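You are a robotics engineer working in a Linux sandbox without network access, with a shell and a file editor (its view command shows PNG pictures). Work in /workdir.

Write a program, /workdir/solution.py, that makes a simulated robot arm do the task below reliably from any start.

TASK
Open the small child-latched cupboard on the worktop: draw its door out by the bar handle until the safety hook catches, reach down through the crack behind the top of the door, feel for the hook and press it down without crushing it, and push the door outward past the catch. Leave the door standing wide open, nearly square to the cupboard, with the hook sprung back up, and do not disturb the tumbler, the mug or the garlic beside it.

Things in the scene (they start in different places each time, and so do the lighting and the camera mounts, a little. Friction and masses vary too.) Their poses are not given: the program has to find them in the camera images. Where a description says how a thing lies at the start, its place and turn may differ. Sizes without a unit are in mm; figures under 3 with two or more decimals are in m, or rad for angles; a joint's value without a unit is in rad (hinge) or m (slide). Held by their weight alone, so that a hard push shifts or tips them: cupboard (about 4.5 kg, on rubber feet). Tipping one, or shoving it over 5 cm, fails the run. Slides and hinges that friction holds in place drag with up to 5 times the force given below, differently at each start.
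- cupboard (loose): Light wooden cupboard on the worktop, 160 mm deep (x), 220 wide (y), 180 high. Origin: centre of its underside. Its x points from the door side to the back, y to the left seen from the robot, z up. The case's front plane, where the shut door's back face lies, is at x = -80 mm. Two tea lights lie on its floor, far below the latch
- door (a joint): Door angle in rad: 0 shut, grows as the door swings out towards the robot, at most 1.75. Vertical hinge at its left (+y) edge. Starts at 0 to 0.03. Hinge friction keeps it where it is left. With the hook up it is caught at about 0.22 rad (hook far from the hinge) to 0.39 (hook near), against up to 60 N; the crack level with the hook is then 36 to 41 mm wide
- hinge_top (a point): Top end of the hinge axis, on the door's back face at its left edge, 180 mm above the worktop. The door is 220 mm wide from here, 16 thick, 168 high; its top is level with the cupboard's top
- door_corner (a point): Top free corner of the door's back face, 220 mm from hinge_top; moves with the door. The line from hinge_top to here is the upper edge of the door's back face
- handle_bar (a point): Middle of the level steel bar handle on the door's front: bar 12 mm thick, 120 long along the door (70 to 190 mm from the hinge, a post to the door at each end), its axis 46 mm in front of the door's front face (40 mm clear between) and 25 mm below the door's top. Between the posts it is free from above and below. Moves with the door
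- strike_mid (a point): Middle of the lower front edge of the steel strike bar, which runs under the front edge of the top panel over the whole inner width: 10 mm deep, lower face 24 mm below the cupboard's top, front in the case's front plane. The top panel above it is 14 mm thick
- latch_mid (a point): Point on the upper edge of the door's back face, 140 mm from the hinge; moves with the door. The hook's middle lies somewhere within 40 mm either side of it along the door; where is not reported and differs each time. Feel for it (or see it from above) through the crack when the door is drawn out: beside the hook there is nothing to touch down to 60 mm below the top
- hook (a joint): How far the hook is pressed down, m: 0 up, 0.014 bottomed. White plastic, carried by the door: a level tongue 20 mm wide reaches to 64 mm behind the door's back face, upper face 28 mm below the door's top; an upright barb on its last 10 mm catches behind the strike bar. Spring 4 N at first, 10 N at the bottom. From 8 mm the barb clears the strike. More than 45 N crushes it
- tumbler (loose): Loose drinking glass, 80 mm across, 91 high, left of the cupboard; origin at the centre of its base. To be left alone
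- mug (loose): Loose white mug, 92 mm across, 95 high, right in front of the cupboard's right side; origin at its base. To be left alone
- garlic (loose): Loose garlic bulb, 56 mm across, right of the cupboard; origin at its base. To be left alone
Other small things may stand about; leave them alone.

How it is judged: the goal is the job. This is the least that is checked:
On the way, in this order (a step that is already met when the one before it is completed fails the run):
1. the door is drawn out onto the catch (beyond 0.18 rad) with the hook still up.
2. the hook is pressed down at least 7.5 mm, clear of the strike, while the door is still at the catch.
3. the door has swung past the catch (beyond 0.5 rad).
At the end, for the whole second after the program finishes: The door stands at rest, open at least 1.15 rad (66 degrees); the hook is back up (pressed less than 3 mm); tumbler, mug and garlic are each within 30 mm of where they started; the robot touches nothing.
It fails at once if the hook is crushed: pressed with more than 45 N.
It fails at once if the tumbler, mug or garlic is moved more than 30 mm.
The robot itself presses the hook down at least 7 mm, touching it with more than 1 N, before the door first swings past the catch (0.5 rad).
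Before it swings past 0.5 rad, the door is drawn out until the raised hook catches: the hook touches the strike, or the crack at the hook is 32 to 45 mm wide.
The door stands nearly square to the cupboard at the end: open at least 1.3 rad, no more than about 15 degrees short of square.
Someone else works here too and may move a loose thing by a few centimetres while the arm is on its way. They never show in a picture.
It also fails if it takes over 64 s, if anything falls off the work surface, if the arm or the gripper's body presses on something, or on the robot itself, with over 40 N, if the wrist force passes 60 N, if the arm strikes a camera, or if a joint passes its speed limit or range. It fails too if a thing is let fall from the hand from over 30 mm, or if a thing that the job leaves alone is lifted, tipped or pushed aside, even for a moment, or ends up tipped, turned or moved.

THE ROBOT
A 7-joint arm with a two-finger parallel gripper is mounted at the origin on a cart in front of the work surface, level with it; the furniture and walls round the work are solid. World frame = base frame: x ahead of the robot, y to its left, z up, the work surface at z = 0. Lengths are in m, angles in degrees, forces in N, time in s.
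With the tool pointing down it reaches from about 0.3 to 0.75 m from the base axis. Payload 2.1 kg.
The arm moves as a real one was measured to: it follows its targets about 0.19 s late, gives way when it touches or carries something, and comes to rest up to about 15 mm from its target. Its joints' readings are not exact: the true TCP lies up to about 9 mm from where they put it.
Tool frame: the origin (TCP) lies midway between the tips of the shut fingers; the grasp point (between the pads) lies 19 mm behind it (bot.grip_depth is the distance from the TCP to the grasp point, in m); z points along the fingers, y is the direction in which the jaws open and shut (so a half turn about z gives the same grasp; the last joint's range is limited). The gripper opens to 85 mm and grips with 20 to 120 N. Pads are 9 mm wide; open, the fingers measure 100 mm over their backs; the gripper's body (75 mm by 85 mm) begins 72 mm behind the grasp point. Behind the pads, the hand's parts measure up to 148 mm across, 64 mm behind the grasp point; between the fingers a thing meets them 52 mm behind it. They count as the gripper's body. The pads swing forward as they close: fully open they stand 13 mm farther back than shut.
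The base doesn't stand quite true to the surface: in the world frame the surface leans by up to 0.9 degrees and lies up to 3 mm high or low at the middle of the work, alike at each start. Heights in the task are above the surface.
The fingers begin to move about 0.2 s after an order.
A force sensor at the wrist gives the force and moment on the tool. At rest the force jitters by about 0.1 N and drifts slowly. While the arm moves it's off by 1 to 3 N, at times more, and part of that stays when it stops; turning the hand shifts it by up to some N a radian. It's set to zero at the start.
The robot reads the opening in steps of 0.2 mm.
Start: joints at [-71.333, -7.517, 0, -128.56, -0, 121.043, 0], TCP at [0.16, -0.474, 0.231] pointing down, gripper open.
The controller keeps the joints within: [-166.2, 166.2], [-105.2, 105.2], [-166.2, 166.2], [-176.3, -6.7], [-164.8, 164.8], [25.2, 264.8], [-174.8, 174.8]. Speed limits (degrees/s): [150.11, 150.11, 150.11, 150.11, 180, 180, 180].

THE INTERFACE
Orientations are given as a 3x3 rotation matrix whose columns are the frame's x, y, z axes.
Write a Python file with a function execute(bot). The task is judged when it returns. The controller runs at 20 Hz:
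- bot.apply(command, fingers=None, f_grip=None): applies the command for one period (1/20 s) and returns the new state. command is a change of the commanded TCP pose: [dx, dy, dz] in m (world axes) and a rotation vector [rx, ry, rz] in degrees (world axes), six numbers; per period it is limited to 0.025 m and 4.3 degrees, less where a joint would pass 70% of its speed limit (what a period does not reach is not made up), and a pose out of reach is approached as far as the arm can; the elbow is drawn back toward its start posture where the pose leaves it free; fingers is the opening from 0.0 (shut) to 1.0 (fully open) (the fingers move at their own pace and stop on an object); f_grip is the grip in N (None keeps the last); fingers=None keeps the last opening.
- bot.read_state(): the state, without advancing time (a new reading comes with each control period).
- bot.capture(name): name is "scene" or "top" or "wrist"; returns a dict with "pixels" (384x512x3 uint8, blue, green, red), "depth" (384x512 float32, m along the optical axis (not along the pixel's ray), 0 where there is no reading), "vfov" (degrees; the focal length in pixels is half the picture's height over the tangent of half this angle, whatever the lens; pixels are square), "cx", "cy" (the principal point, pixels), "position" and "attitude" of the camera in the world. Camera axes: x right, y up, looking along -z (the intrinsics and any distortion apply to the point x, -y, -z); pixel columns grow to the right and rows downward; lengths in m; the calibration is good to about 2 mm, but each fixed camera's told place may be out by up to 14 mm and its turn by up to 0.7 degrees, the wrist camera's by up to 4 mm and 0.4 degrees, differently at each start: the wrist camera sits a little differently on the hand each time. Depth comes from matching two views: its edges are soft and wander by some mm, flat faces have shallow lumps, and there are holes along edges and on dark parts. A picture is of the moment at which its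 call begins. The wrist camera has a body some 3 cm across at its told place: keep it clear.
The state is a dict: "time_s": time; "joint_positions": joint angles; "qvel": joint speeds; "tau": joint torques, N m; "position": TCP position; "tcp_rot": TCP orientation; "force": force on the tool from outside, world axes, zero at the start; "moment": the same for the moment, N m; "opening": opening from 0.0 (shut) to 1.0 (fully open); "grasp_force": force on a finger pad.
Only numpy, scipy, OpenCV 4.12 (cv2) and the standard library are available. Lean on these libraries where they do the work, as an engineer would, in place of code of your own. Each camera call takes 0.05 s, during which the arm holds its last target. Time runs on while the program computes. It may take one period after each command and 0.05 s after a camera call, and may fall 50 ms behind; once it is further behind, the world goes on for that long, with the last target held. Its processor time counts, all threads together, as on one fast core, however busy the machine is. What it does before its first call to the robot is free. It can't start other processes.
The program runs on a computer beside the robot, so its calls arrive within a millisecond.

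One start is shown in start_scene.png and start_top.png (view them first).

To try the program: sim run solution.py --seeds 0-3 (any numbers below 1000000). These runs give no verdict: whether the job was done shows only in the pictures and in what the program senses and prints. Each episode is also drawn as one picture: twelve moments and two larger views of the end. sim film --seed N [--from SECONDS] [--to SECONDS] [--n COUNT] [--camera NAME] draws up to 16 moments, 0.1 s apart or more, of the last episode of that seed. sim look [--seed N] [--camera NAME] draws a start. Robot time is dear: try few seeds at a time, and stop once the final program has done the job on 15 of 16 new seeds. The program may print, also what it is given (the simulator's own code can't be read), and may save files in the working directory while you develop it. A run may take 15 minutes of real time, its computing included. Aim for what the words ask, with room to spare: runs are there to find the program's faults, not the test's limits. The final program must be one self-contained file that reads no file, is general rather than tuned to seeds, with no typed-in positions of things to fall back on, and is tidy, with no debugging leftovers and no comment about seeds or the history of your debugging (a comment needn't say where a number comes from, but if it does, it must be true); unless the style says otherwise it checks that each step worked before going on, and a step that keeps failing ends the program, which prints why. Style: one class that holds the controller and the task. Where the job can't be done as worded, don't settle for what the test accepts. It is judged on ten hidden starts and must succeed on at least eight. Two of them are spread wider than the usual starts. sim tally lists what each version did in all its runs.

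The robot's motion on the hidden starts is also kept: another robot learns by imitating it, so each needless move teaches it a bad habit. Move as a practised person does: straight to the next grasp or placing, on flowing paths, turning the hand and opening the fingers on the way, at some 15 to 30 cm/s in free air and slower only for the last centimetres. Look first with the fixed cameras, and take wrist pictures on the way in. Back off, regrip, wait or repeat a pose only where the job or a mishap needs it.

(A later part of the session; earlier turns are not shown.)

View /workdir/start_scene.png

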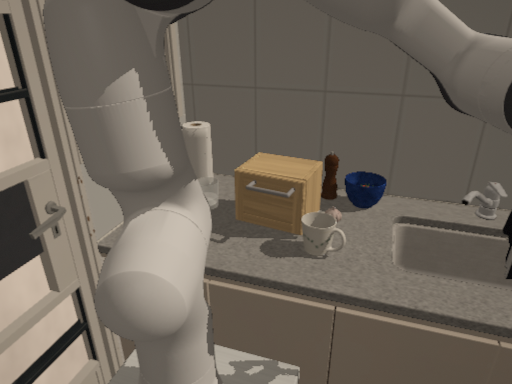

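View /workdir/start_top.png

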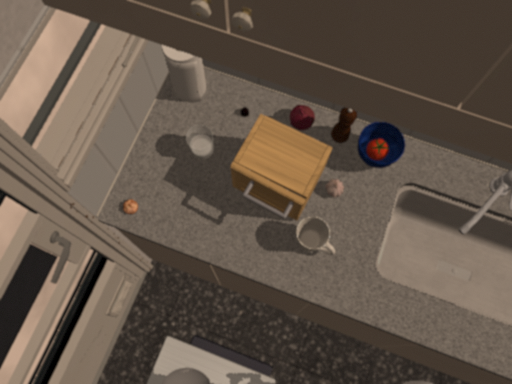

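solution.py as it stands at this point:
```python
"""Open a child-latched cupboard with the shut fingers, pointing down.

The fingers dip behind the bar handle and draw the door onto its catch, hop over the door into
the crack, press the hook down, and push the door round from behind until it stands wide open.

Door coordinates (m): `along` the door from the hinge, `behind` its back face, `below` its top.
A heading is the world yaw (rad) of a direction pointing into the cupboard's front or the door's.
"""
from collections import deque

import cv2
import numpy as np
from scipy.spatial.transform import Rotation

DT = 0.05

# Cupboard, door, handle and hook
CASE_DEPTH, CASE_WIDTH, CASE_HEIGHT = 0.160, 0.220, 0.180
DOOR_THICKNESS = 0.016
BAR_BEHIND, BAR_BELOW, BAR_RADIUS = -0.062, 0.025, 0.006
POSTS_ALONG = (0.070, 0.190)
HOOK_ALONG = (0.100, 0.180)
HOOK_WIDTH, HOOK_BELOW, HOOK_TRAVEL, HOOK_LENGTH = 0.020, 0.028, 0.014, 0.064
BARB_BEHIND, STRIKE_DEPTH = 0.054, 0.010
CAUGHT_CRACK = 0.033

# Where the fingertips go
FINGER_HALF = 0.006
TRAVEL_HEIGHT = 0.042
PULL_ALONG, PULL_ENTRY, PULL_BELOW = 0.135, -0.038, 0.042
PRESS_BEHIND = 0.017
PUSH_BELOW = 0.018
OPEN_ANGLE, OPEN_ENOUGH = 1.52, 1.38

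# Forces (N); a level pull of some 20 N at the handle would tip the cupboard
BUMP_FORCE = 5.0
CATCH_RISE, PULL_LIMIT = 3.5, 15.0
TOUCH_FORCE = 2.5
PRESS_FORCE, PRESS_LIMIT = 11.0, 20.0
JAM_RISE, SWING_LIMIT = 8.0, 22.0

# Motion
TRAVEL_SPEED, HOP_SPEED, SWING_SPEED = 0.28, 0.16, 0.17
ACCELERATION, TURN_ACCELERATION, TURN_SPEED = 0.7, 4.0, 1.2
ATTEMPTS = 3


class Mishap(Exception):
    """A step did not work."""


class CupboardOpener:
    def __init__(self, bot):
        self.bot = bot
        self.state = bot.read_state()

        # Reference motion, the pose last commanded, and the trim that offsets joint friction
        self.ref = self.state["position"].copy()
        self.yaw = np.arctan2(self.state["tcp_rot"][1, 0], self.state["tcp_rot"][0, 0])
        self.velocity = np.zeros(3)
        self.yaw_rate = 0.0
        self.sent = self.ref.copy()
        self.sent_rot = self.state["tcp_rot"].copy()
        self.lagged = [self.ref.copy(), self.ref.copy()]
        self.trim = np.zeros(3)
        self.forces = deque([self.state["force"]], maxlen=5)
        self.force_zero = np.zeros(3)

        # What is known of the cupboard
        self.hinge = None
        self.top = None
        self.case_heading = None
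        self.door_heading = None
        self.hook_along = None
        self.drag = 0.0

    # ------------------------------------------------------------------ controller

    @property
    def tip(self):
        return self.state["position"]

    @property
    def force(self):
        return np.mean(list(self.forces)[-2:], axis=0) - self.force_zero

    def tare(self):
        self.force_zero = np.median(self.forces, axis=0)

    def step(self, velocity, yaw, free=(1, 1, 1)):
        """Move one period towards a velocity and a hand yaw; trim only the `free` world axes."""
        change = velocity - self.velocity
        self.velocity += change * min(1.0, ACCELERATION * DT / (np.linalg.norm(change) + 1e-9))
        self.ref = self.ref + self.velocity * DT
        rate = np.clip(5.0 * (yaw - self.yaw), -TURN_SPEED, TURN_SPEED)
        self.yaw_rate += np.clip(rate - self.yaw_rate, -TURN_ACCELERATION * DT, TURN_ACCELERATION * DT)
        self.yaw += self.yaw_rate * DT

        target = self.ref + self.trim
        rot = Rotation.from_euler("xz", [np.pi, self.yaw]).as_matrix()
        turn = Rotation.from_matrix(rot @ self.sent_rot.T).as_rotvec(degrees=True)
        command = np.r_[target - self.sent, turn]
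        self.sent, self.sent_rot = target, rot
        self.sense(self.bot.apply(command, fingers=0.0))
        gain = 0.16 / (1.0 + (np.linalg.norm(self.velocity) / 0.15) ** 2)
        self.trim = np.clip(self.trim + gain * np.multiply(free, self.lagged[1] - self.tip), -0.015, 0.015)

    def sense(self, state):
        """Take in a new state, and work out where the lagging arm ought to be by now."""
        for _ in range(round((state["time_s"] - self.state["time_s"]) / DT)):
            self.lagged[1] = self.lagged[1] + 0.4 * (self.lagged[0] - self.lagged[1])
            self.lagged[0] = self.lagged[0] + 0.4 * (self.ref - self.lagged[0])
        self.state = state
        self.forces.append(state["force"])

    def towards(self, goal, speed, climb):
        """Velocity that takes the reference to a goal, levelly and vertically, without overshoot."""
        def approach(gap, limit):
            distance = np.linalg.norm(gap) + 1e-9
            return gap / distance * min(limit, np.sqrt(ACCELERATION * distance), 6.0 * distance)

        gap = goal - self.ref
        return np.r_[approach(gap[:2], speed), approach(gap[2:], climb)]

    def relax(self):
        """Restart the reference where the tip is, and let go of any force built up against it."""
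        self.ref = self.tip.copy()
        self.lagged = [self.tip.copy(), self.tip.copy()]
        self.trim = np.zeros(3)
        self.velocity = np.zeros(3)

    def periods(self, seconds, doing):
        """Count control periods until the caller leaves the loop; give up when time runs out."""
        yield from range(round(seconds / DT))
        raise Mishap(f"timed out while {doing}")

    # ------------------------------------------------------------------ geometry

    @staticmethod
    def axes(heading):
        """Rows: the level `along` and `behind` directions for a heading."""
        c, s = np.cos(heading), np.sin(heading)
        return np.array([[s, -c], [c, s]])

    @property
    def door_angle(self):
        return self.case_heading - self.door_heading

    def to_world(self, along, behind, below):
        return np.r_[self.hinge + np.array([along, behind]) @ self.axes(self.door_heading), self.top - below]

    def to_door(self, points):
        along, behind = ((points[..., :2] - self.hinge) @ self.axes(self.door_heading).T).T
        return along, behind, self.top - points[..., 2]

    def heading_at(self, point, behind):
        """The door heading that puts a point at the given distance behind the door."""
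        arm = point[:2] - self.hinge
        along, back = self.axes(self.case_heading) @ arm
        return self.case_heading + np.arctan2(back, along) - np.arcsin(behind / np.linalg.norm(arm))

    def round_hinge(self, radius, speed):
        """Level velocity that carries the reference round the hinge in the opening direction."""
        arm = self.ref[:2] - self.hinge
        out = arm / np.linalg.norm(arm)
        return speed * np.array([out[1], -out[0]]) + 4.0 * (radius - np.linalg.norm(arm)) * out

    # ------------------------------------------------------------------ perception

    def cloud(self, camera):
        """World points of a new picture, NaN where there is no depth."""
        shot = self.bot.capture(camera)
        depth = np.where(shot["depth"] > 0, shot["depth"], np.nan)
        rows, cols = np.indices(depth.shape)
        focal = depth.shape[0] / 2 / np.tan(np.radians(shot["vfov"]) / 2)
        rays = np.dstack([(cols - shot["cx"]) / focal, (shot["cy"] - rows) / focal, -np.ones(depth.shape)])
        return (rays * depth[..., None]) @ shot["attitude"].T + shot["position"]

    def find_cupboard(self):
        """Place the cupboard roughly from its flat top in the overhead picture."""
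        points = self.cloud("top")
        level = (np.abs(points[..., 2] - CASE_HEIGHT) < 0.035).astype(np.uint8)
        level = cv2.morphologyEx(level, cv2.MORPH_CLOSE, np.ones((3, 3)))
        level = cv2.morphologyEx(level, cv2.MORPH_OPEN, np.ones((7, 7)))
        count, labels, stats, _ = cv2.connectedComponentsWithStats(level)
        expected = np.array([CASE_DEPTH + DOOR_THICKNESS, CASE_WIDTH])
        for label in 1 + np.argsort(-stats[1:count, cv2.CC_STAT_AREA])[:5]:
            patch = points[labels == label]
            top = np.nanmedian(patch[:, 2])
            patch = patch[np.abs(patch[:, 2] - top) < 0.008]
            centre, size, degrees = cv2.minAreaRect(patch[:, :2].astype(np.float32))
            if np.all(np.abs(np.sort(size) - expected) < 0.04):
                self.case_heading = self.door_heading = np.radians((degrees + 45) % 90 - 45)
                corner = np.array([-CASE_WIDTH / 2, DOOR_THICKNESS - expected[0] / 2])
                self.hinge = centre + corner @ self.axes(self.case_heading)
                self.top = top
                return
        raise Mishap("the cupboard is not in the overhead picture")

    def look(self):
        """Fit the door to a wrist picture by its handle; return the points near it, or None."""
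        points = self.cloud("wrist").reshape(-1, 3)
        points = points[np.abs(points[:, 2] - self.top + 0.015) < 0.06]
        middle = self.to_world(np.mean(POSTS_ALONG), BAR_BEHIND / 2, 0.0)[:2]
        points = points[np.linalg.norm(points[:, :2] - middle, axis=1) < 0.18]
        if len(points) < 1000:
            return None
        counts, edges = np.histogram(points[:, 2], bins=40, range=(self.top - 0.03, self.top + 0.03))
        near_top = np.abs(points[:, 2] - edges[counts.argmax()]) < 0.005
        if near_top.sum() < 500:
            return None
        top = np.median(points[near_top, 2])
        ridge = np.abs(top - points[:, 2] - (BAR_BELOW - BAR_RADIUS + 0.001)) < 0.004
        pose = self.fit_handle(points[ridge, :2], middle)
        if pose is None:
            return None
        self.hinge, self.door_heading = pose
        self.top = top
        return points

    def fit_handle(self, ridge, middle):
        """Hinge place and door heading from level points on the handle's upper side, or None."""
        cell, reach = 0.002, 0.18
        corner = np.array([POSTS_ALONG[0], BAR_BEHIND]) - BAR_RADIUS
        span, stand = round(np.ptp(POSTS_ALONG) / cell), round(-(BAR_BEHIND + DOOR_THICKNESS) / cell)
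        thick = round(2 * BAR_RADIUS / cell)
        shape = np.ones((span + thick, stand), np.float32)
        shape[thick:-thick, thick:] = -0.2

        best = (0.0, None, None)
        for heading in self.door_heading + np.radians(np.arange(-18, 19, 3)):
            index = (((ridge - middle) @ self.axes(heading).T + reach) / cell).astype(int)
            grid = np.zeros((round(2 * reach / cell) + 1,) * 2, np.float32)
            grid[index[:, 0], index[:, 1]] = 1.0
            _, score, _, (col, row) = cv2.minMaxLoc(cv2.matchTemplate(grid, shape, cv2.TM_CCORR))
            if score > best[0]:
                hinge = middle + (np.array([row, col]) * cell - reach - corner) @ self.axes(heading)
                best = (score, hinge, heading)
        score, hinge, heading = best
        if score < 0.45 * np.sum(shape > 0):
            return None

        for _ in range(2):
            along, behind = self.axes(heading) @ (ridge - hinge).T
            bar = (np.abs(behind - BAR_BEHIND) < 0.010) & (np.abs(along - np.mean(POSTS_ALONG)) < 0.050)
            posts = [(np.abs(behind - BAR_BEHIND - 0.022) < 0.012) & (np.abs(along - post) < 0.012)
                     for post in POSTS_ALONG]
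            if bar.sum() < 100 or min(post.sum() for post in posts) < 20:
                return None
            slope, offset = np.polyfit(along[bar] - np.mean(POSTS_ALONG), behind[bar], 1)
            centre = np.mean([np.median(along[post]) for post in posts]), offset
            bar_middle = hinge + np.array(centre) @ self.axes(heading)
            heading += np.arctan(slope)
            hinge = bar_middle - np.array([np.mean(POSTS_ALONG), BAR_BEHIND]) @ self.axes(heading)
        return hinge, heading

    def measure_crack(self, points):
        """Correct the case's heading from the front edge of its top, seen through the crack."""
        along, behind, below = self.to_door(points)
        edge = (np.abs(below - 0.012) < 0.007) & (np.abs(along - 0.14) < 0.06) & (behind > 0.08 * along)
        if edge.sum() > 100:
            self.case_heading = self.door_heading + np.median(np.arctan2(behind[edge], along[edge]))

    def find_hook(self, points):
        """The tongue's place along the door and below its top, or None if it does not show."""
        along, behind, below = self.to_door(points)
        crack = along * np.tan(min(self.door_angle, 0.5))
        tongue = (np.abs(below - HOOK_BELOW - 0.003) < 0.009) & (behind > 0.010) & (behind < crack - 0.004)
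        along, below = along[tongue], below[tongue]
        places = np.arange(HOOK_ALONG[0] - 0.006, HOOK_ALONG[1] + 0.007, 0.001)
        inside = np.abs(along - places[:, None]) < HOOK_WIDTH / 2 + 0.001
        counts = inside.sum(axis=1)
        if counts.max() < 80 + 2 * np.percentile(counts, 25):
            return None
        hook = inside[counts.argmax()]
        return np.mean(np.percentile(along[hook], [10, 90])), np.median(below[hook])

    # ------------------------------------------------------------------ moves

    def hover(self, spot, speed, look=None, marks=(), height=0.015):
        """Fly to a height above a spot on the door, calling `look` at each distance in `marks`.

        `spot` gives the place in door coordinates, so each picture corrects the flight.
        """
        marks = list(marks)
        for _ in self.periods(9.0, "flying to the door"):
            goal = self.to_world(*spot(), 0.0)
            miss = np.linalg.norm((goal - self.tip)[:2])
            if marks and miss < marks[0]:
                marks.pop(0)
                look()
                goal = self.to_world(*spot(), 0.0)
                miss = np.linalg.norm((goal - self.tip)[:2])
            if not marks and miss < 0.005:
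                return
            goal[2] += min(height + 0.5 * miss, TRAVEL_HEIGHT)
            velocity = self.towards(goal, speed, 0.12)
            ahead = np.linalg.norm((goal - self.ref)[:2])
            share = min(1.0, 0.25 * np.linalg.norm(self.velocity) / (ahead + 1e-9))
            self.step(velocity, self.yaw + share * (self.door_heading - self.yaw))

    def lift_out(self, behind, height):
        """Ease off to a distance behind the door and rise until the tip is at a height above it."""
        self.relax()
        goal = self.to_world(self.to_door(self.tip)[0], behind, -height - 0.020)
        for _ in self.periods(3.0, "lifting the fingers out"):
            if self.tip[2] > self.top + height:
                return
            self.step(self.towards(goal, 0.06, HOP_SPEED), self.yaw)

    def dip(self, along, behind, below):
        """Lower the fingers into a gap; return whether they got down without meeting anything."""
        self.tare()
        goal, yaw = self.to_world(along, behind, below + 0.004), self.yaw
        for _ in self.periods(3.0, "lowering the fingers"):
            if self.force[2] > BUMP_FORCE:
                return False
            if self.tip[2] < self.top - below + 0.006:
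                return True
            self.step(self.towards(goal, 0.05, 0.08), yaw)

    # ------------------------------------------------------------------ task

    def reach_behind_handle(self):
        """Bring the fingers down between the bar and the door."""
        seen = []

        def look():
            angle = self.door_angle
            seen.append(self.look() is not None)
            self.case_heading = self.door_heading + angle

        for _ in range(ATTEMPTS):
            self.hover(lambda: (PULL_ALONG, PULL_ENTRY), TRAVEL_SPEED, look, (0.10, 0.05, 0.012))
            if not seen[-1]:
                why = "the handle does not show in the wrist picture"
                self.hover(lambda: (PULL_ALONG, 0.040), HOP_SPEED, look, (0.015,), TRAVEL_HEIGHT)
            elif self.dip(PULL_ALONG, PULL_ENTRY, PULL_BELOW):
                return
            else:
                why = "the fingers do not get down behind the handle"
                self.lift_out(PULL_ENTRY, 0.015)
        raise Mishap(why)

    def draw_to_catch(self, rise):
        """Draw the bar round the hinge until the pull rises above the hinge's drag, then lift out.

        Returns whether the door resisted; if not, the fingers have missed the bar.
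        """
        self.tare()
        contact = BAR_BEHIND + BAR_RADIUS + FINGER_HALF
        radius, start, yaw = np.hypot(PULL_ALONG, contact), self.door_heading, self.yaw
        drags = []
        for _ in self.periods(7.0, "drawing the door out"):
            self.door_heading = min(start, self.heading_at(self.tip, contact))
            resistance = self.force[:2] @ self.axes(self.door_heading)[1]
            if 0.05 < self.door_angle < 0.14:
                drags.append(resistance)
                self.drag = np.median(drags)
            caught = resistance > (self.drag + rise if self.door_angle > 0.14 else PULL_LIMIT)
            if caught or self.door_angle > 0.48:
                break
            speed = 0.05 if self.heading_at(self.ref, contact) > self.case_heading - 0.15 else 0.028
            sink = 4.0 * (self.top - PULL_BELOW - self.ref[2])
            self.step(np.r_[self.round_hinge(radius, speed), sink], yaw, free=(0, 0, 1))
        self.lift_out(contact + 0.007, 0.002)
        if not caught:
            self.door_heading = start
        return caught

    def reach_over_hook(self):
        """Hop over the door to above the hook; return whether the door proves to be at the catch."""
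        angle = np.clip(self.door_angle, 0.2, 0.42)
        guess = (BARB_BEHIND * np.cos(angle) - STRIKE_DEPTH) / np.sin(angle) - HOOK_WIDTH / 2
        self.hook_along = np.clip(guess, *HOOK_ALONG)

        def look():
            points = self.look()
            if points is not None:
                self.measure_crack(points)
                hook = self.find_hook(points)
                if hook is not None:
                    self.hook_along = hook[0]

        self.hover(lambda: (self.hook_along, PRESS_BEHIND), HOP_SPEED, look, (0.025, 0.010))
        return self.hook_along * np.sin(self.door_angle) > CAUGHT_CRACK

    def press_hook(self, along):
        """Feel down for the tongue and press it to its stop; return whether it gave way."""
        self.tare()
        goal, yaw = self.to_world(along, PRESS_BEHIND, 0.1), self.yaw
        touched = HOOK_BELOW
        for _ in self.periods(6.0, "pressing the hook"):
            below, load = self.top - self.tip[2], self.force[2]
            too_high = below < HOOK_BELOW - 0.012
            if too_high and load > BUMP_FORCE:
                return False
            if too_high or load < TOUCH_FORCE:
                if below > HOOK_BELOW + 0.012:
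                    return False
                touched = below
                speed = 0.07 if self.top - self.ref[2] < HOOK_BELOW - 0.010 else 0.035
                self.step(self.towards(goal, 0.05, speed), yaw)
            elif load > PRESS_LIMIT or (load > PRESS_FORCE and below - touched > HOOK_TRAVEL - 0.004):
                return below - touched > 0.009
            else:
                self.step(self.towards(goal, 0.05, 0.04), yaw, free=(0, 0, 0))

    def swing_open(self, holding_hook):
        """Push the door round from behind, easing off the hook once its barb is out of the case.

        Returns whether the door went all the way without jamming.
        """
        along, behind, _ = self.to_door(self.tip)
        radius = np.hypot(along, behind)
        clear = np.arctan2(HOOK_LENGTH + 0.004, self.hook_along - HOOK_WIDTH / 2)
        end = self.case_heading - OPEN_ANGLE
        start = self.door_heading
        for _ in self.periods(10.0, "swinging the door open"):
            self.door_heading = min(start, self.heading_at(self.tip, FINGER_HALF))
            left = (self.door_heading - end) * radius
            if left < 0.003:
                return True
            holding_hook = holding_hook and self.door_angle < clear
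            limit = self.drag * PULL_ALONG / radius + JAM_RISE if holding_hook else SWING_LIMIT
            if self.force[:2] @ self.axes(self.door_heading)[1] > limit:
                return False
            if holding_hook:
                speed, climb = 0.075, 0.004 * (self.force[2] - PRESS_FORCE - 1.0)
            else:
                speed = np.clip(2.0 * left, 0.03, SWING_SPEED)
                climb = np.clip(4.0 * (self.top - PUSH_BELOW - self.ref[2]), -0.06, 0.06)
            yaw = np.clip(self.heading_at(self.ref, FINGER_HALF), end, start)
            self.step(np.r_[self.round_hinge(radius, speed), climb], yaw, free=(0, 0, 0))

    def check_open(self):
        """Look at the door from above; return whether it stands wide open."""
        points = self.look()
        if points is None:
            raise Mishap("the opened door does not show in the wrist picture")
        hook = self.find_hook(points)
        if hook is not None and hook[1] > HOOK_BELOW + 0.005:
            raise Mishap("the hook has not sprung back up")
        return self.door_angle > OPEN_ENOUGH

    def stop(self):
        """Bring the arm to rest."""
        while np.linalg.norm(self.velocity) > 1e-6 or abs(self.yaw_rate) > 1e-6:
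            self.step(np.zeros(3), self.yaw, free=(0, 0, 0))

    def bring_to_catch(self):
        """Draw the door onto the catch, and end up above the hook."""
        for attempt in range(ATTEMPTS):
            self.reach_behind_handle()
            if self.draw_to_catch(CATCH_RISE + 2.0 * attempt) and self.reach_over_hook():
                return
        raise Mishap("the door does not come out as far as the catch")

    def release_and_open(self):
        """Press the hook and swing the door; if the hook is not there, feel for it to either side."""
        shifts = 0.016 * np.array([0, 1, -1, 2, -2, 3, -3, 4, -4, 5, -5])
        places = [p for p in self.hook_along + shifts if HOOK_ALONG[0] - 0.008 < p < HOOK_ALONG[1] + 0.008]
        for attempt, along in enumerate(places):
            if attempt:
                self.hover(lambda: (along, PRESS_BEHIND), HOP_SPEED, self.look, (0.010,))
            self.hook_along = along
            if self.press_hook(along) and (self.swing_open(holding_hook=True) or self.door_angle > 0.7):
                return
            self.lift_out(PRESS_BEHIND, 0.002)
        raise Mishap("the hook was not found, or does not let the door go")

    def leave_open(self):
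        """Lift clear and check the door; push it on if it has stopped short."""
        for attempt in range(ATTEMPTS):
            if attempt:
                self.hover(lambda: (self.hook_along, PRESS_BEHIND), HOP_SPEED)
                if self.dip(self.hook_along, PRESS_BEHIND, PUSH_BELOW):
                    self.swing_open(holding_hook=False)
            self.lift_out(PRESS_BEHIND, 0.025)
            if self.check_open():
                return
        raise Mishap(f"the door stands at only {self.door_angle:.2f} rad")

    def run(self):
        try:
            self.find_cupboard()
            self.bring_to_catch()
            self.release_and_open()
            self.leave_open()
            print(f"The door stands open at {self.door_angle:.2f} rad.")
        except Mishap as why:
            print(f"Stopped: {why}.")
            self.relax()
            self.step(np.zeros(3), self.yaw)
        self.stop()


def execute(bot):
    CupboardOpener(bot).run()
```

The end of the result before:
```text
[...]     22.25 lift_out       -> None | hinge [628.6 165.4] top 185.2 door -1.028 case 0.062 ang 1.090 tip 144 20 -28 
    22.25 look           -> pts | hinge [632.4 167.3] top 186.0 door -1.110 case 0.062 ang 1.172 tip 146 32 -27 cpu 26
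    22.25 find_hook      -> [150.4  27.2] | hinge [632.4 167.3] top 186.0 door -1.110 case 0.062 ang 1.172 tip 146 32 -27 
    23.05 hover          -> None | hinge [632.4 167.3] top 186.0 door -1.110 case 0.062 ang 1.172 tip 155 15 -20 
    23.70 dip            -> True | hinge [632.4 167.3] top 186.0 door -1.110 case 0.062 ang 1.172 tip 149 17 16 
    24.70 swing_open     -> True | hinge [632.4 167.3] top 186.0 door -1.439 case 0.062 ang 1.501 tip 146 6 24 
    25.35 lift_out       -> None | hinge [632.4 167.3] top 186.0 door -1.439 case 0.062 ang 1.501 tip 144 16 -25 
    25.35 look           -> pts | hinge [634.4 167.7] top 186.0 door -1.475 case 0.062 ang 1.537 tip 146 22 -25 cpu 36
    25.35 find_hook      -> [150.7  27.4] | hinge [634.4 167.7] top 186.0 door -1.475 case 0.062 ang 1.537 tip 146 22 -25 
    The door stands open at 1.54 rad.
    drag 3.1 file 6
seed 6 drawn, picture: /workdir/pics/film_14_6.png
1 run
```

```bash
cd /workdir; python3 - <<'E'
s=open('solution.py').read()
def rep(a,b):
    global s
    assert s.count(a)==1,a
    s=s.replace(a,b)
rep('''        `spot` gives the place in door coordinates, so each picture corrects the flight.
''','''        `spot` gives the place in door coordinates, so each picture corrects the flight.
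        `look` returns whether it is done with its mark.
''')
rep("look=None, marks=(), height=0.015):","look=None, marks=()):")
rep("Fly to a height above a spot","Fly to just above a spot")
rep("min(height + 0.5 * miss","min(0.015 + 0.5 * miss")
rep('''                marks.pop(0)
                look()
''','''                if look():
                    marks.pop(0)
''')
a=s.index("        seen = []\n");b=s.index("    def draw_to_catch")
s=s[:a]+'''        inward = 0.0

        def look():
            """While the hand hides the handle, aim farther in so that the camera passes over it."""
            nonlocal inward
            angle = self.door_angle
            seen = self.look() is not None
            self.case_heading = self.door_heading + angle
            inward = 0.0 if seen else inward + 0.025
            if inward > 0.16:
                raise Mishap("the handle does not show in the wrist pictures")
            return seen

        for _ in range(ATTEMPTS):
            self.hover(lambda: (PULL_ALONG, PULL_ENTRY + inward), TRAVEL_SPEED, look, (0.065, 0.012))
            if self.dip(PULL_ALONG, PULL_ENTRY, PULL_BELOW):
                return
            self.lift_out(PULL_ENTRY, 0.015)
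        raise Mishap("the fingers do not get down behind the handle")

'''+s[b:]
a=s.index('''
        def look():
            points = self.look()''');b=s.index("        self.hover(lambda: (self.hook_along, PRESS_BEHIND), HOP_SPEED, look")
s=s[:a]+s[b:]
rep("HOP_SPEED, look, (0.025, 0.010))","HOP_SPEED, self.look_into_crack, (0.025, 0.010))")
rep("HOP_SPEED, self.look, (0.010,))","HOP_SPEED, self.look_into_crack, (0.010,))")
rep('''    # ------------------------------------------------------------------ moves
''','''    def look_into_crack(self):
        """Update the door, the crack and the hook as far as they show; the rest is left to touch."""
        points = self.look()
        if points is not None:
            self.measure_crack(points)
            hook = self.find_hook(points)
            if hook is not None:
                self.hook_along = hook[0]
        return True

    # ------------------------------------------------------------------ moves
''')
# a retry after a missed bar starts low and off to the side: rise before looking
rep('''        self.lift_out(contact + 0.007, 0.002)
''','''        self.lift_out(contact + 0.007, 0.002 if caught else 0.025)
''')
open('solution.py','w').write(s)
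E
cat > faultA.py <<'E'
_fc=CupboardOpener.find_cupboard
def _f(s): _fc(s); s.hinge=s.hinge+[-.05,-.03]
CupboardOpener.find_cupboard=_f
E
cat > faultB.py <<'E'
_d=CupboardOpener.dip;_n=[0,0]
def _f(s,a,b,c):
    _n[0]+=1
    if _n[0]==1:
        s.hinge=s.hinge+[.03,0]; s.hover(lambda:(a,b),.1)
    return _d(s,a,b,c)
CupboardOpener.dip=_f
E
cat solution.py faultA.py devtail.py > devA.py;cat solution.py faultB.py devtail.py > devB.py; sim run devA.py --seeds 7; sim run devB.py --seeds 8
```

```text
seed 7: ran (14.35 s)
  peaks (forces smoothed over 0.04 s; joint_speed as a share of its limit): {'wrist_N': 16.75, 'joint_speed': 0.42}
  printed:
     0.00 find_cupboard  -> None | hinge [531.2  70.5] top 185.9 door -0.182 case -0.182 ang 0.000 tip 602 -266 -44 
     2.10 look           -> None | hinge [531.2  70.5] top 185.9 door -0.182 case -0.182 ang 0.000 tip 186 -76 -45 cpu 25
     2.20 look           -> pts | hinge [582.4  96.4] top 185.8 door -0.166 case -0.182 ang -0.016 tip 202 -116 -45 cpu 27
     2.90 look           -> pts | hinge [585.8  95.2] top 184.7 door -0.172 case -0.166 ang 0.006 tip 139 -49 -41 cpu 24
     3.05 hover          -> None | hinge [585.8  95.2] top 184.7 door -0.172 case -0.172 ang 0.000 tip 135 -43 -31 
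     4.05 dip            -> True | hinge [585.8  95.2] top 184.7 door -0.172 case -0.172 ang 0.000 tip 135 -38 38 
     6.60 lift_out       -> None | hinge [585.8  95.2] top 184.7 door -0.383 case -0.172 ang 0.211 tip 132 -39 -6 
     6.60 draw_to_catch  -> True | hinge [585.8  95.2] top 184.7 door -0.383 case -0.172 ang 0.211 tip 132 -39 -6 
     7.30 look           -> pts | hinge [585.   94.2] top 184.4 door -0.399 case -0.172 ang 0.227 tip 169 0 -46 cpu 30
     7.30 find_hook      -> [169.   27.1] | hinge [585.   94.2] top 184.4 door -0.399 case -0.154 ang 0.245 tip 169 0 -46 
     7.55 look           -> pts | hinge [585.2  93.4] top 184.4 door -0.401 case -0.154 ang 0.248 tip 176 11 -34 cpu 31
     7.55 find_hook      -> [169.2  27.2] | hinge [585.2  93.4] top 184.4 door -0.401 case -0.159 ang 0.243 tip 176 11 -34 
     7.85 hover          -> None | hinge [585.2  93.4] top 184.4 door -0.401 case -0.159 ang 0.243 tip 171 13 -19 
     9.70 press_hook     -> True | hinge [585.2  93.4] top 184.4 door -0.401 case -0.159 ang 0.243 tip 167 19 42 
    12.25 swing_open     -> True | hinge [585.2  93.4] top 184.4 door -1.665 case -0.159 ang 1.506 tip 165 6 24 
    12.95 lift_out       -> None | hinge [585.2  93.4] top 184.4 door -1.665 case -0.159 ang 1.506 tip 161 18 -31 
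    12.95 look           -> pts | hinge [590.   97.9] top 184.9 door -1.669 case -0.159 ang 1.511 tip 165 23 -30 cpu 24
    12.95 find_hook      -> [168.9  27.7] | hinge [590.   97.9] top 184.9 door -1.669 case -0.159 ang 1.511 tip 165 23 -30 
    The door stands open at 1.51 rad.
    drag 2.6 file 7
seed 7 drawn, picture: /workdir/pics/film_15_7.png
1 run
seed 8: ran (16.15 s)
  peaks (forces smoothed over 0.04 s; joint_speed as a share of its limit): {'wrist_N': 16.9, 'joint_speed': 0.48}
  printed:
     0.00 find_cupboard  -> None | hinge [597.1  62.5] top 189.1 door -0.355 case -0.355 ang 0.000 tip 654 -224 -41 
     2.20 look           -> pts | hinge [600.6  66.8] top 185.3 door -0.346 case -0.355 ang -0.009 tip 193 -74 -49 cpu 25
     2.70 look           -> pts | hinge [601.1  66.7] top 184.5 door -0.342 case -0.346 ang -0.004 tip 143 -46 -37 cpu 29
     2.90 hover          -> None | hinge [601.1  66.7] top 184.5 door -0.342 case -0.342 ang 0.000 tip 139 -41 -26 
     3.45 hover          -> None | hinge [631.1  66.7] top 184.5 door -0.342 case -0.342 ang 0.000 tip 136 -40 -29 
     3.95 dip            -> False | hinge [631.1  66.7] top 184.5 door -0.342 case -0.342 ang 0.000 tip 135 -37 0 
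     4.45 lift_out       -> None | hinge [631.1  66.7] top 184.5 door -0.342 case -0.342 ang 0.000 tip 134 -35 -17 
     4.45 look           -> pts | hinge [601.8  65.6] top 184.1 door -0.326 case -0.342 ang -0.016 tip 123 -10 -17 cpu 26
     5.00 look           -> pts | hinge [601.5  66.2] top 184.2 door -0.324 case -0.326 ang -0.002 tip 134 -28 -32 cpu 31
     5.10 hover          -> None | hinge [601.5  66.2] top 184.2 door -0.324 case -0.324 ang 0.000 tip 136 -35 -29 
     6.10 dip            -> True | hinge [601.5  66.2] top 184.2 door -0.324 case -0.324 ang 0.000 tip 134 -39 39 
     9.00 lift_out       -> None | hinge [601.5  66.2] top 184.2 door -0.602 case -0.324 ang 0.278 tip 126 -39 -6 
     9.00 draw_to_catch  -> True | hinge [601.5  66.2] top 184.2 door -0.602 case -0.324 ang 0.278 tip 126 -39 -6 
     9.60 look           -> pts | hinge [602.3  66. ] top 184.3 door -0.621 case -0.324 ang 0.297 tip 141 -5 -45 cpu 25
     9.60 find_hook      -> [130.8  27.5] | hinge [602.3  66. ] top 184.3 door -0.621 case -0.312 ang 0.308 tip 141 -5 -45 
    10.05 look           -> pts | hinge [602.4  65.3] top 184.3 door -0.621 case -0.312 ang 0.309 tip 138 12 -24 cpu 23
    10.05 find_hook      -> [131.4  27.6] | hinge [602.4  65.3] top 184.3 door -0.621 case -0.317 ang 0.304 tip 138 12 -24 
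    10.20 hover          -> None | hinge [602.4  65.3] top 184.3 door -0.621 case -0.317 ang 0.304 tip 133 13 -20 
    12.00 press_hook     -> True | hinge [602.4  65.3] top 184.3 door -0.621 case -0.317 ang 0.304 tip 129 18 42 
    14.05 swing_open     -> True | hinge [602.4  65.3] top 184.3 door -1.815 case -0.317 ang 1.498 tip 130 6 26 
    14.75 lift_out       -> None | hinge [602.4  65.3] top 184.3 door -1.815 case -0.317 ang 1.498 tip 125 19 -31 
    14.75 look           -> pts | hinge [605.1  66.2] top 184.2 door -1.828 case -0.317 ang 1.512 tip 127 22 -31 cpu 28
    14.75 find_hook      -> [131.4  28. ] | hinge [605.1  66.2] top 184.2 door -1.828 case -0.317 ang 1.512 tip 127 22 -31 
    The door stands open at 1.51 rad.
    drag 2.8 file 8
seed 8 drawn, picture: /workdir/pics/film_16_8.png
1 run
```

```bash
cd /workdir; sed -n '275,470p' solution.py; md5sum solution.py; sim run solution.py --seeds 100-107
```

```text
        hook = inside[counts.argmax()]
        return np.mean(np.percentile(along[hook], [10, 90])), np.median(below[hook])

    def look_into_crack(self):
        """Update the door, the crack and the hook as far as they show; the rest is left to touch."""
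        points = self.look()
        if points is not None:
            self.measure_crack(points)
            hook = self.find_hook(points)
            if hook is not None:
                self.hook_along = hook[0]
        return True

    # ------------------------------------------------------------------ moves

    def hover(self, spot, speed, look=None, marks=()):
        """Fly to just above a spot on the door, calling `look` at each distance in `marks`.

        `spot` gives the place in door coordinates, so each picture corrects the flight.
        `look` returns whether it is done with its mark.
        """
        marks = list(marks)
        for _ in self.periods(9.0, "flying to the door"):
            goal = self.to_world(*spot(), 0.0)
            miss = np.linalg.norm((goal - self.tip)[:2])
            if marks and miss < marks[0]:
                if look():
                    marks.pop(0)
                goal = self.to_world(*spot(), 0.0)
                miss = np.linalg.norm((goal - self.tip)[:2])
            if not marks and miss < 0.005:
                return
            goal[2] += min(0.015 + 0.5 * miss, TRAVEL_HEIGHT)
            velocity = self.towards(goal, speed, 0.12)
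            ahead = np.linalg.norm((goal - self.ref)[:2])
            share = min(1.0, 0.25 * np.linalg.norm(self.velocity) / (ahead + 1e-9))
            self.step(velocity, self.yaw + share * (self.door_heading - self.yaw))

    def lift_out(self, behind, height):
        """Ease off to a distance behind the door and rise until the tip is at a height above it."""
        self.relax()
        goal = self.to_world(self.to_door(self.tip)[0], behind, -height - 0.020)
        for _ in self.periods(3.0, "lifting the fingers out"):
            if self.tip[2] > self.top + height:
                return
            self.step(self.towards(goal, 0.06, HOP_SPEED), self.yaw)

    def dip(self, along, behind, below):
        """Lower the fingers into a gap; return whether they got down without meeting anything."""
        self.tare()
        goal, yaw = self.to_world(along, behind, below + 0.004), self.yaw
        for _ in self.periods(3.0, "lowering the fingers"):
            if self.force[2] > BUMP_FORCE:
                return False
            if self.tip[2] < self.top - below + 0.006:
                return True
            self.step(self.towards(goal, 0.05, 0.08), yaw)

    # ------------------------------------------------------------------ task

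    def reach_behind_handle(self):
        """Bring the fingers down between the bar and the door."""
        inward = 0.0

        def look():
            """While the hand hides the handle, aim farther in so that the camera passes over it."""
            nonlocal inward
            angle = self.door_angle
            seen = self.look() is not None
            self.case_heading = self.door_heading + angle
            inward = 0.0 if seen else inward + 0.025
            if inward > 0.16:
                raise Mishap("the handle does not show in the wrist pictures")
            return seen

        for _ in range(ATTEMPTS):
            self.hover(lambda: (PULL_ALONG, PULL_ENTRY + inward), TRAVEL_SPEED, look, (0.065, 0.012))
            if self.dip(PULL_ALONG, PULL_ENTRY, PULL_BELOW):
                return
            self.lift_out(PULL_ENTRY, 0.015)
        raise Mishap("the fingers do not get down behind the handle")

    def draw_to_catch(self, rise):
        """Draw the bar round the hinge until the pull rises above the hinge's drag, then lift out.

        Returns whether the door resisted; if not, the fingers have missed the bar.
        """
        self.tare()
        contact = BAR_BEHIND + BAR_RADIUS + FINGER_HALF
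        radius, start, yaw = np.hypot(PULL_ALONG, contact), self.door_heading, self.yaw
        drags = []
        for _ in self.periods(7.0, "drawing the door out"):
            self.door_heading = min(start, self.heading_at(self.tip, contact))
            resistance = self.force[:2] @ self.axes(self.door_heading)[1]
            if 0.05 < self.door_angle < 0.14:
                drags.append(resistance)
                self.drag = np.median(drags)
            caught = resistance > (self.drag + rise if self.door_angle > 0.14 else PULL_LIMIT)
            if caught or self.door_angle > 0.48:
                break
            speed = 0.05 if self.heading_at(self.ref, contact) > self.case_heading - 0.15 else 0.028
            sink = 4.0 * (self.top - PULL_BELOW - self.ref[2])
            self.step(np.r_[self.round_hinge(radius, speed), sink], yaw, free=(0, 0, 1))
        self.lift_out(contact + 0.007, 0.002 if caught else 0.025)
        if not caught:
            self.door_heading = start
        return caught

    def reach_over_hook(self):
        """Hop over the door to above the hook; return whether the door proves to be at the catch."""
        angle = np.clip(self.door_angle, 0.2, 0.42)
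        guess = (BARB_BEHIND * np.cos(angle) - STRIKE_DEPTH) / np.sin(angle) - HOOK_WIDTH / 2
        self.hook_along = np.clip(guess, *HOOK_ALONG)
        self.hover(lambda: (self.hook_along, PRESS_BEHIND), HOP_SPEED, self.look_into_crack, (0.025, 0.010))
        return self.hook_along * np.sin(self.door_angle) > CAUGHT_CRACK

    def press_hook(self, along):
        """Feel down for the tongue and press it to its stop; return whether it gave way."""
        self.tare()
        goal, yaw = self.to_world(along, PRESS_BEHIND, 0.1), self.yaw
        touched = HOOK_BELOW
        for _ in self.periods(6.0, "pressing the hook"):
            below, load = self.top - self.tip[2], self.force[2]
            too_high = below < HOOK_BELOW - 0.012
            if too_high and load > BUMP_FORCE:
                return False
            if too_high or load < TOUCH_FORCE:
                if below > HOOK_BELOW + 0.012:
                    return False
                touched = below
                speed = 0.07 if self.top - self.ref[2] < HOOK_BELOW - 0.010 else 0.035
                self.step(self.towards(goal, 0.05, speed), yaw)
            elif load > PRESS_LIMIT or (load > PRESS_FORCE and below - touched > HOOK_TRAVEL - 0.004):
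                return below - touched > 0.009
            else:
                self.step(self.towards(goal, 0.05, 0.04), yaw, free=(0, 0, 0))

    def swing_open(self, holding_hook):
        """Push the door round from behind, easing off the hook once its barb is out of the case.

        Returns whether the door went all the way without jamming.
        """
        along, behind, _ = self.to_door(self.tip)
        radius = np.hypot(along, behind)
        clear = np.arctan2(HOOK_LENGTH + 0.004, self.hook_along - HOOK_WIDTH / 2)
        end = self.case_heading - OPEN_ANGLE
        start = self.door_heading
        for _ in self.periods(10.0, "swinging the door open"):
            self.door_heading = min(start, self.heading_at(self.tip, FINGER_HALF))
            left = (self.door_heading - end) * radius
            if left < 0.003:
                return True
            holding_hook = holding_hook and self.door_angle < clear
            limit = self.drag * PULL_ALONG / radius + JAM_RISE if holding_hook else SWING_LIMIT
            if self.force[:2] @ self.axes(self.door_heading)[1] > limit:
                return False
            if holding_hook:
                speed, climb = 0.075, 0.004 * (self.force[2] - PRESS_FORCE - 1.0)
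            else:
                speed = np.clip(2.0 * left, 0.03, SWING_SPEED)
                climb = np.clip(4.0 * (self.top - PUSH_BELOW - self.ref[2]), -0.06, 0.06)
            yaw = np.clip(self.heading_at(self.ref, FINGER_HALF), end, start)
            self.step(np.r_[self.round_hinge(radius, speed), climb], yaw, free=(0, 0, 0))

    def check_open(self):
        """Look at the door from above; return whether it stands wide open."""
        points = self.look()
        if points is None:
            raise Mishap("the opened door does not show in the wrist picture")
        hook = self.find_hook(points)
        if hook is not None and hook[1] > HOOK_BELOW + 0.005:
            raise Mishap("the hook has not sprung back up")
        return self.door_angle > OPEN_ENOUGH

    def stop(self):
        """Bring the arm to rest."""
        while np.linalg.norm(self.velocity) > 1e-6 or abs(self.yaw_rate) > 1e-6:
            self.step(np.zeros(3), self.yaw, free=(0, 0, 0))

    def bring_to_catch(self):
        """Draw the door onto the catch, and end up above the hook."""
        for attempt in range(ATTEMPTS):
            self.reach_behind_handle()
            if self.draw_to_catch(CATCH_RISE + 2.0 * attempt) and self.reach_over_hook():
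                return
        raise Mishap("the door does not come out as far as the catch")

    def release_and_open(self):
        """Press the hook and swing the door; if the hook is not there, feel for it to either side."""
        shifts = 0.016 * np.array([0, 1, -1, 2, -2, 3, -3, 4, -4, 5, -5])
        places = [p for p in self.hook_along + shifts if HOOK_ALONG[0] - 0.008 < p < HOOK_ALONG[1] + 0.008]
        for attempt, along in enumerate(places):
            if attempt:
                self.hover(lambda: (along, PRESS_BEHIND), HOP_SPEED, self.look_into_crack, (0.010,))
            self.hook_along = along
            if self.press_hook(along) and (self.swing_open(holding_hook=True) or self.door_angle > 0.7):
d195a61d016526d55494813ff98bab2c  solution.py
seed 100: ran (15.35 s)
  peaks (forces smoothed over 0.04 s; joint_speed as a share of its limit): {'wrist_N': 16.8, 'joint_speed': 0.45}
  printed:
    The door stands open at 1.52 rad.
seed 101: ran (14.0 s)
  peaks (forces smoothed over 0.04 s; joint_speed as a share of its limit): {'wrist_N': 16.7, 'joint_speed': 0.38}
  printed:
    The door stands open at 1.53 rad.
seed 102: ran (13.8 s)
  peaks (forces smoothed over 0.04 s; joint_speed as a share of its limit): {'wrist_N': 16.64, 'joint_speed': 0.45}
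  printed:
    The door stands open at 1.52 rad.
seed 103: ran (13.8 s)
  peaks (forces smoothed over 0.04 s; joint_speed as a share of its limit): {'wrist_N': 17.37, 'joint_speed': 0.46}
  printed:
    The door stands open at 1.64 rad.
seed 104: ran (14.95 s)
  peaks (forces smoothed over 0.04 s; joint_speed as a share of its limit): {'wrist_N': 17.52, 'joint_speed': 0.44}
  printed:
    The door stands open at 1.51 rad.
seed 105: ran (14.05 s)
  peaks (forces smoothed over 0.04 s; joint_speed as a share of its limit): {'wrist_N': 16.99, 'joint_speed': 0.46}
  printed:
    The door stands open at 1.57 rad.
seed 106: ran (14.2 s)
  peaks (forces smoothed over 0.04 s; joint_speed as a share of its limit): {'wrist_N': 17.46, 'joint_speed': 0.45}
  printed:
    The door stands open at 1.61 rad.
seed 107: ran (14.9 s)
  peaks (forces smoothed over 0.04 s; joint_speed as a share of its limit): {'wrist_N': 16.67, 'joint_speed': 0.46}
  printed:
    The door stands open at 1.65 rad.
seed 100 drawn, picture: /workdir/pics/film_24_100.png
seed 101 drawn, picture: /workdir/pics/film_24_101.png
seed 102 drawn, picture: /workdir/pics/film_24_102.png
seed 103 drawn, picture: /workdir/pics/film_24_103.png
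seed 104 drawn, picture: /workdir/pics/film_24_104.png
seed 105 drawn, picture: /workdir/pics/film_24_105.png
seed 106 drawn, picture: /workdir/pics/film_24_106.png
seed 107 drawn, picture: /workdir/pics/film_24_107.png
8 run
```

```bash
cd /workdir; cat > ends.py <<'E'
import sys,cv2,numpy as np
ims=[cv2.imread(f) for f in sys.argv[1:]]
t=[np.hstack([cv2.resize(i[:225,:300],(400,300)),cv2.resize(i[450:675,900:],(400,300)),cv2.resize(i[675:],(800,300))]) for i in ims]
cv2.imwrite('a.png',np.vstack(t[:4]));cv2.imwrite('b.png',np.vstack(t[4:]))
E
python3 ends.py pics/film_24_10?.png; sim film --seed 107 --from 10.4 --to 14.2 --n 16 --camera wrist
```

View /workdir/a.png

View /workdir/b.png

```text
picture: /workdir/pics/part_0_107.png
```

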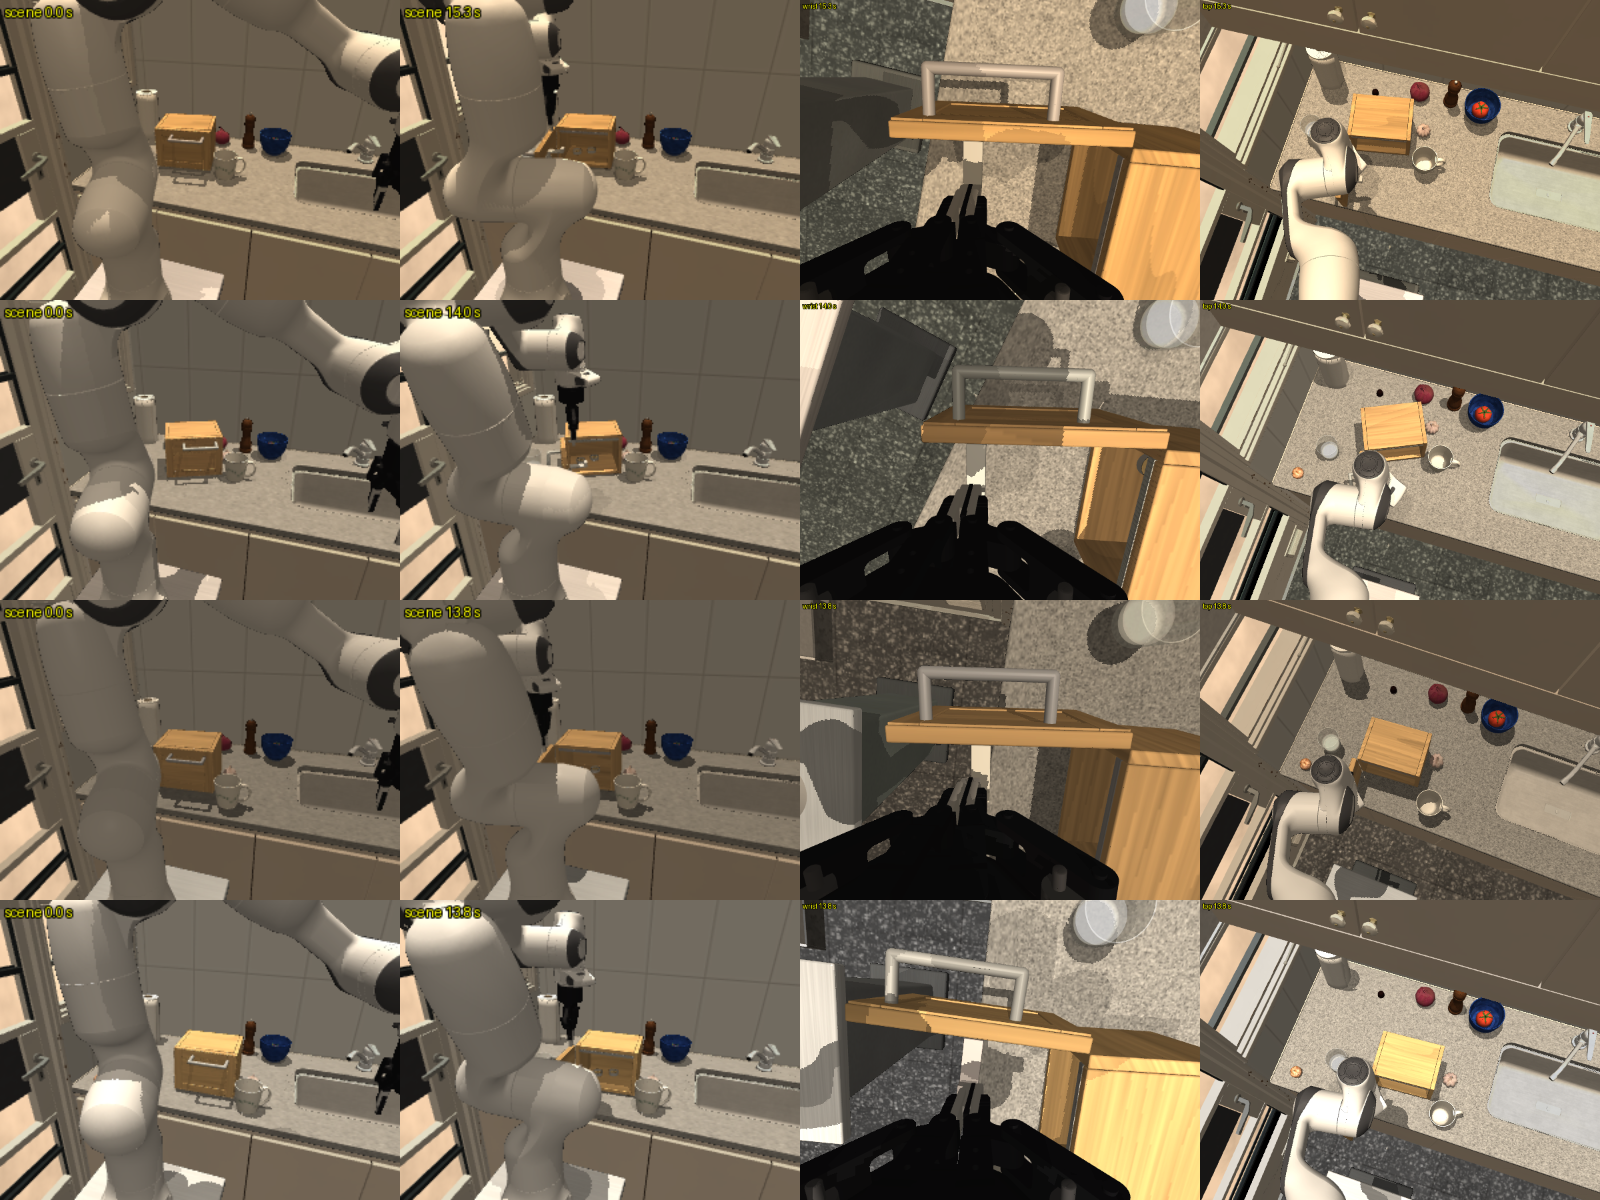

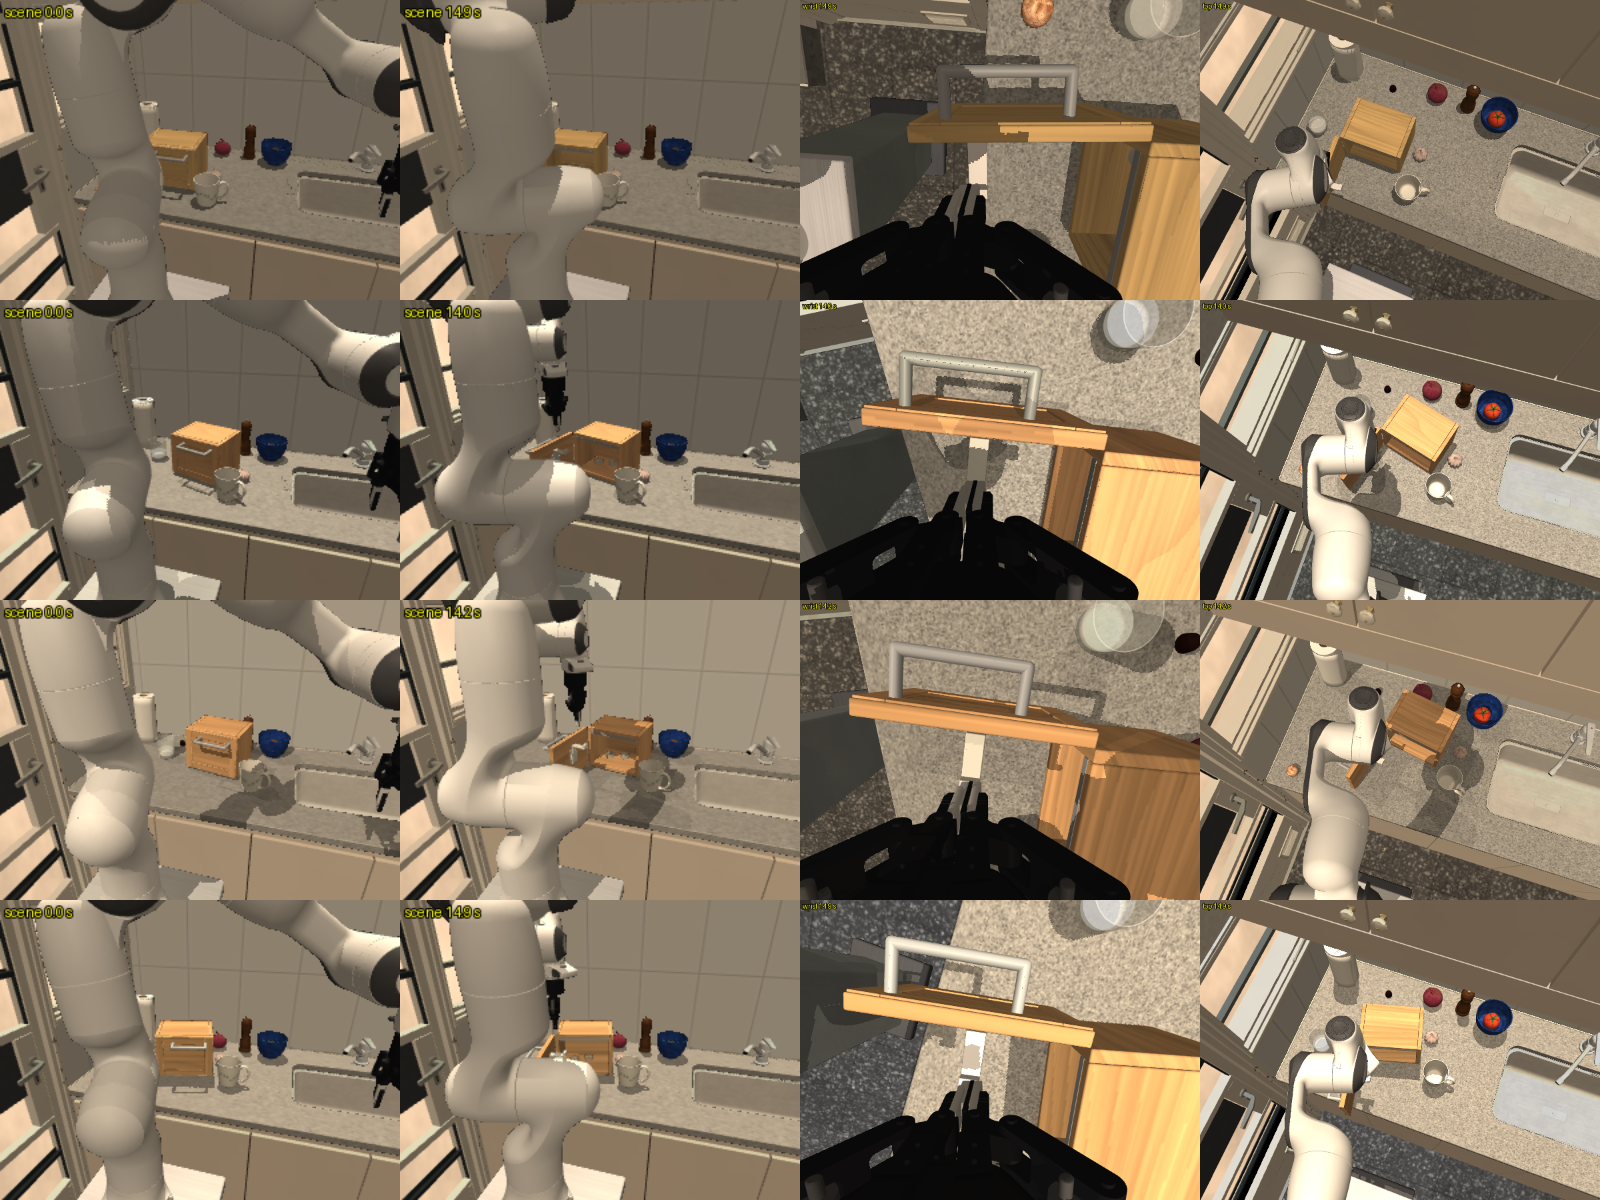

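View /workdir/pics/part_0_107.png

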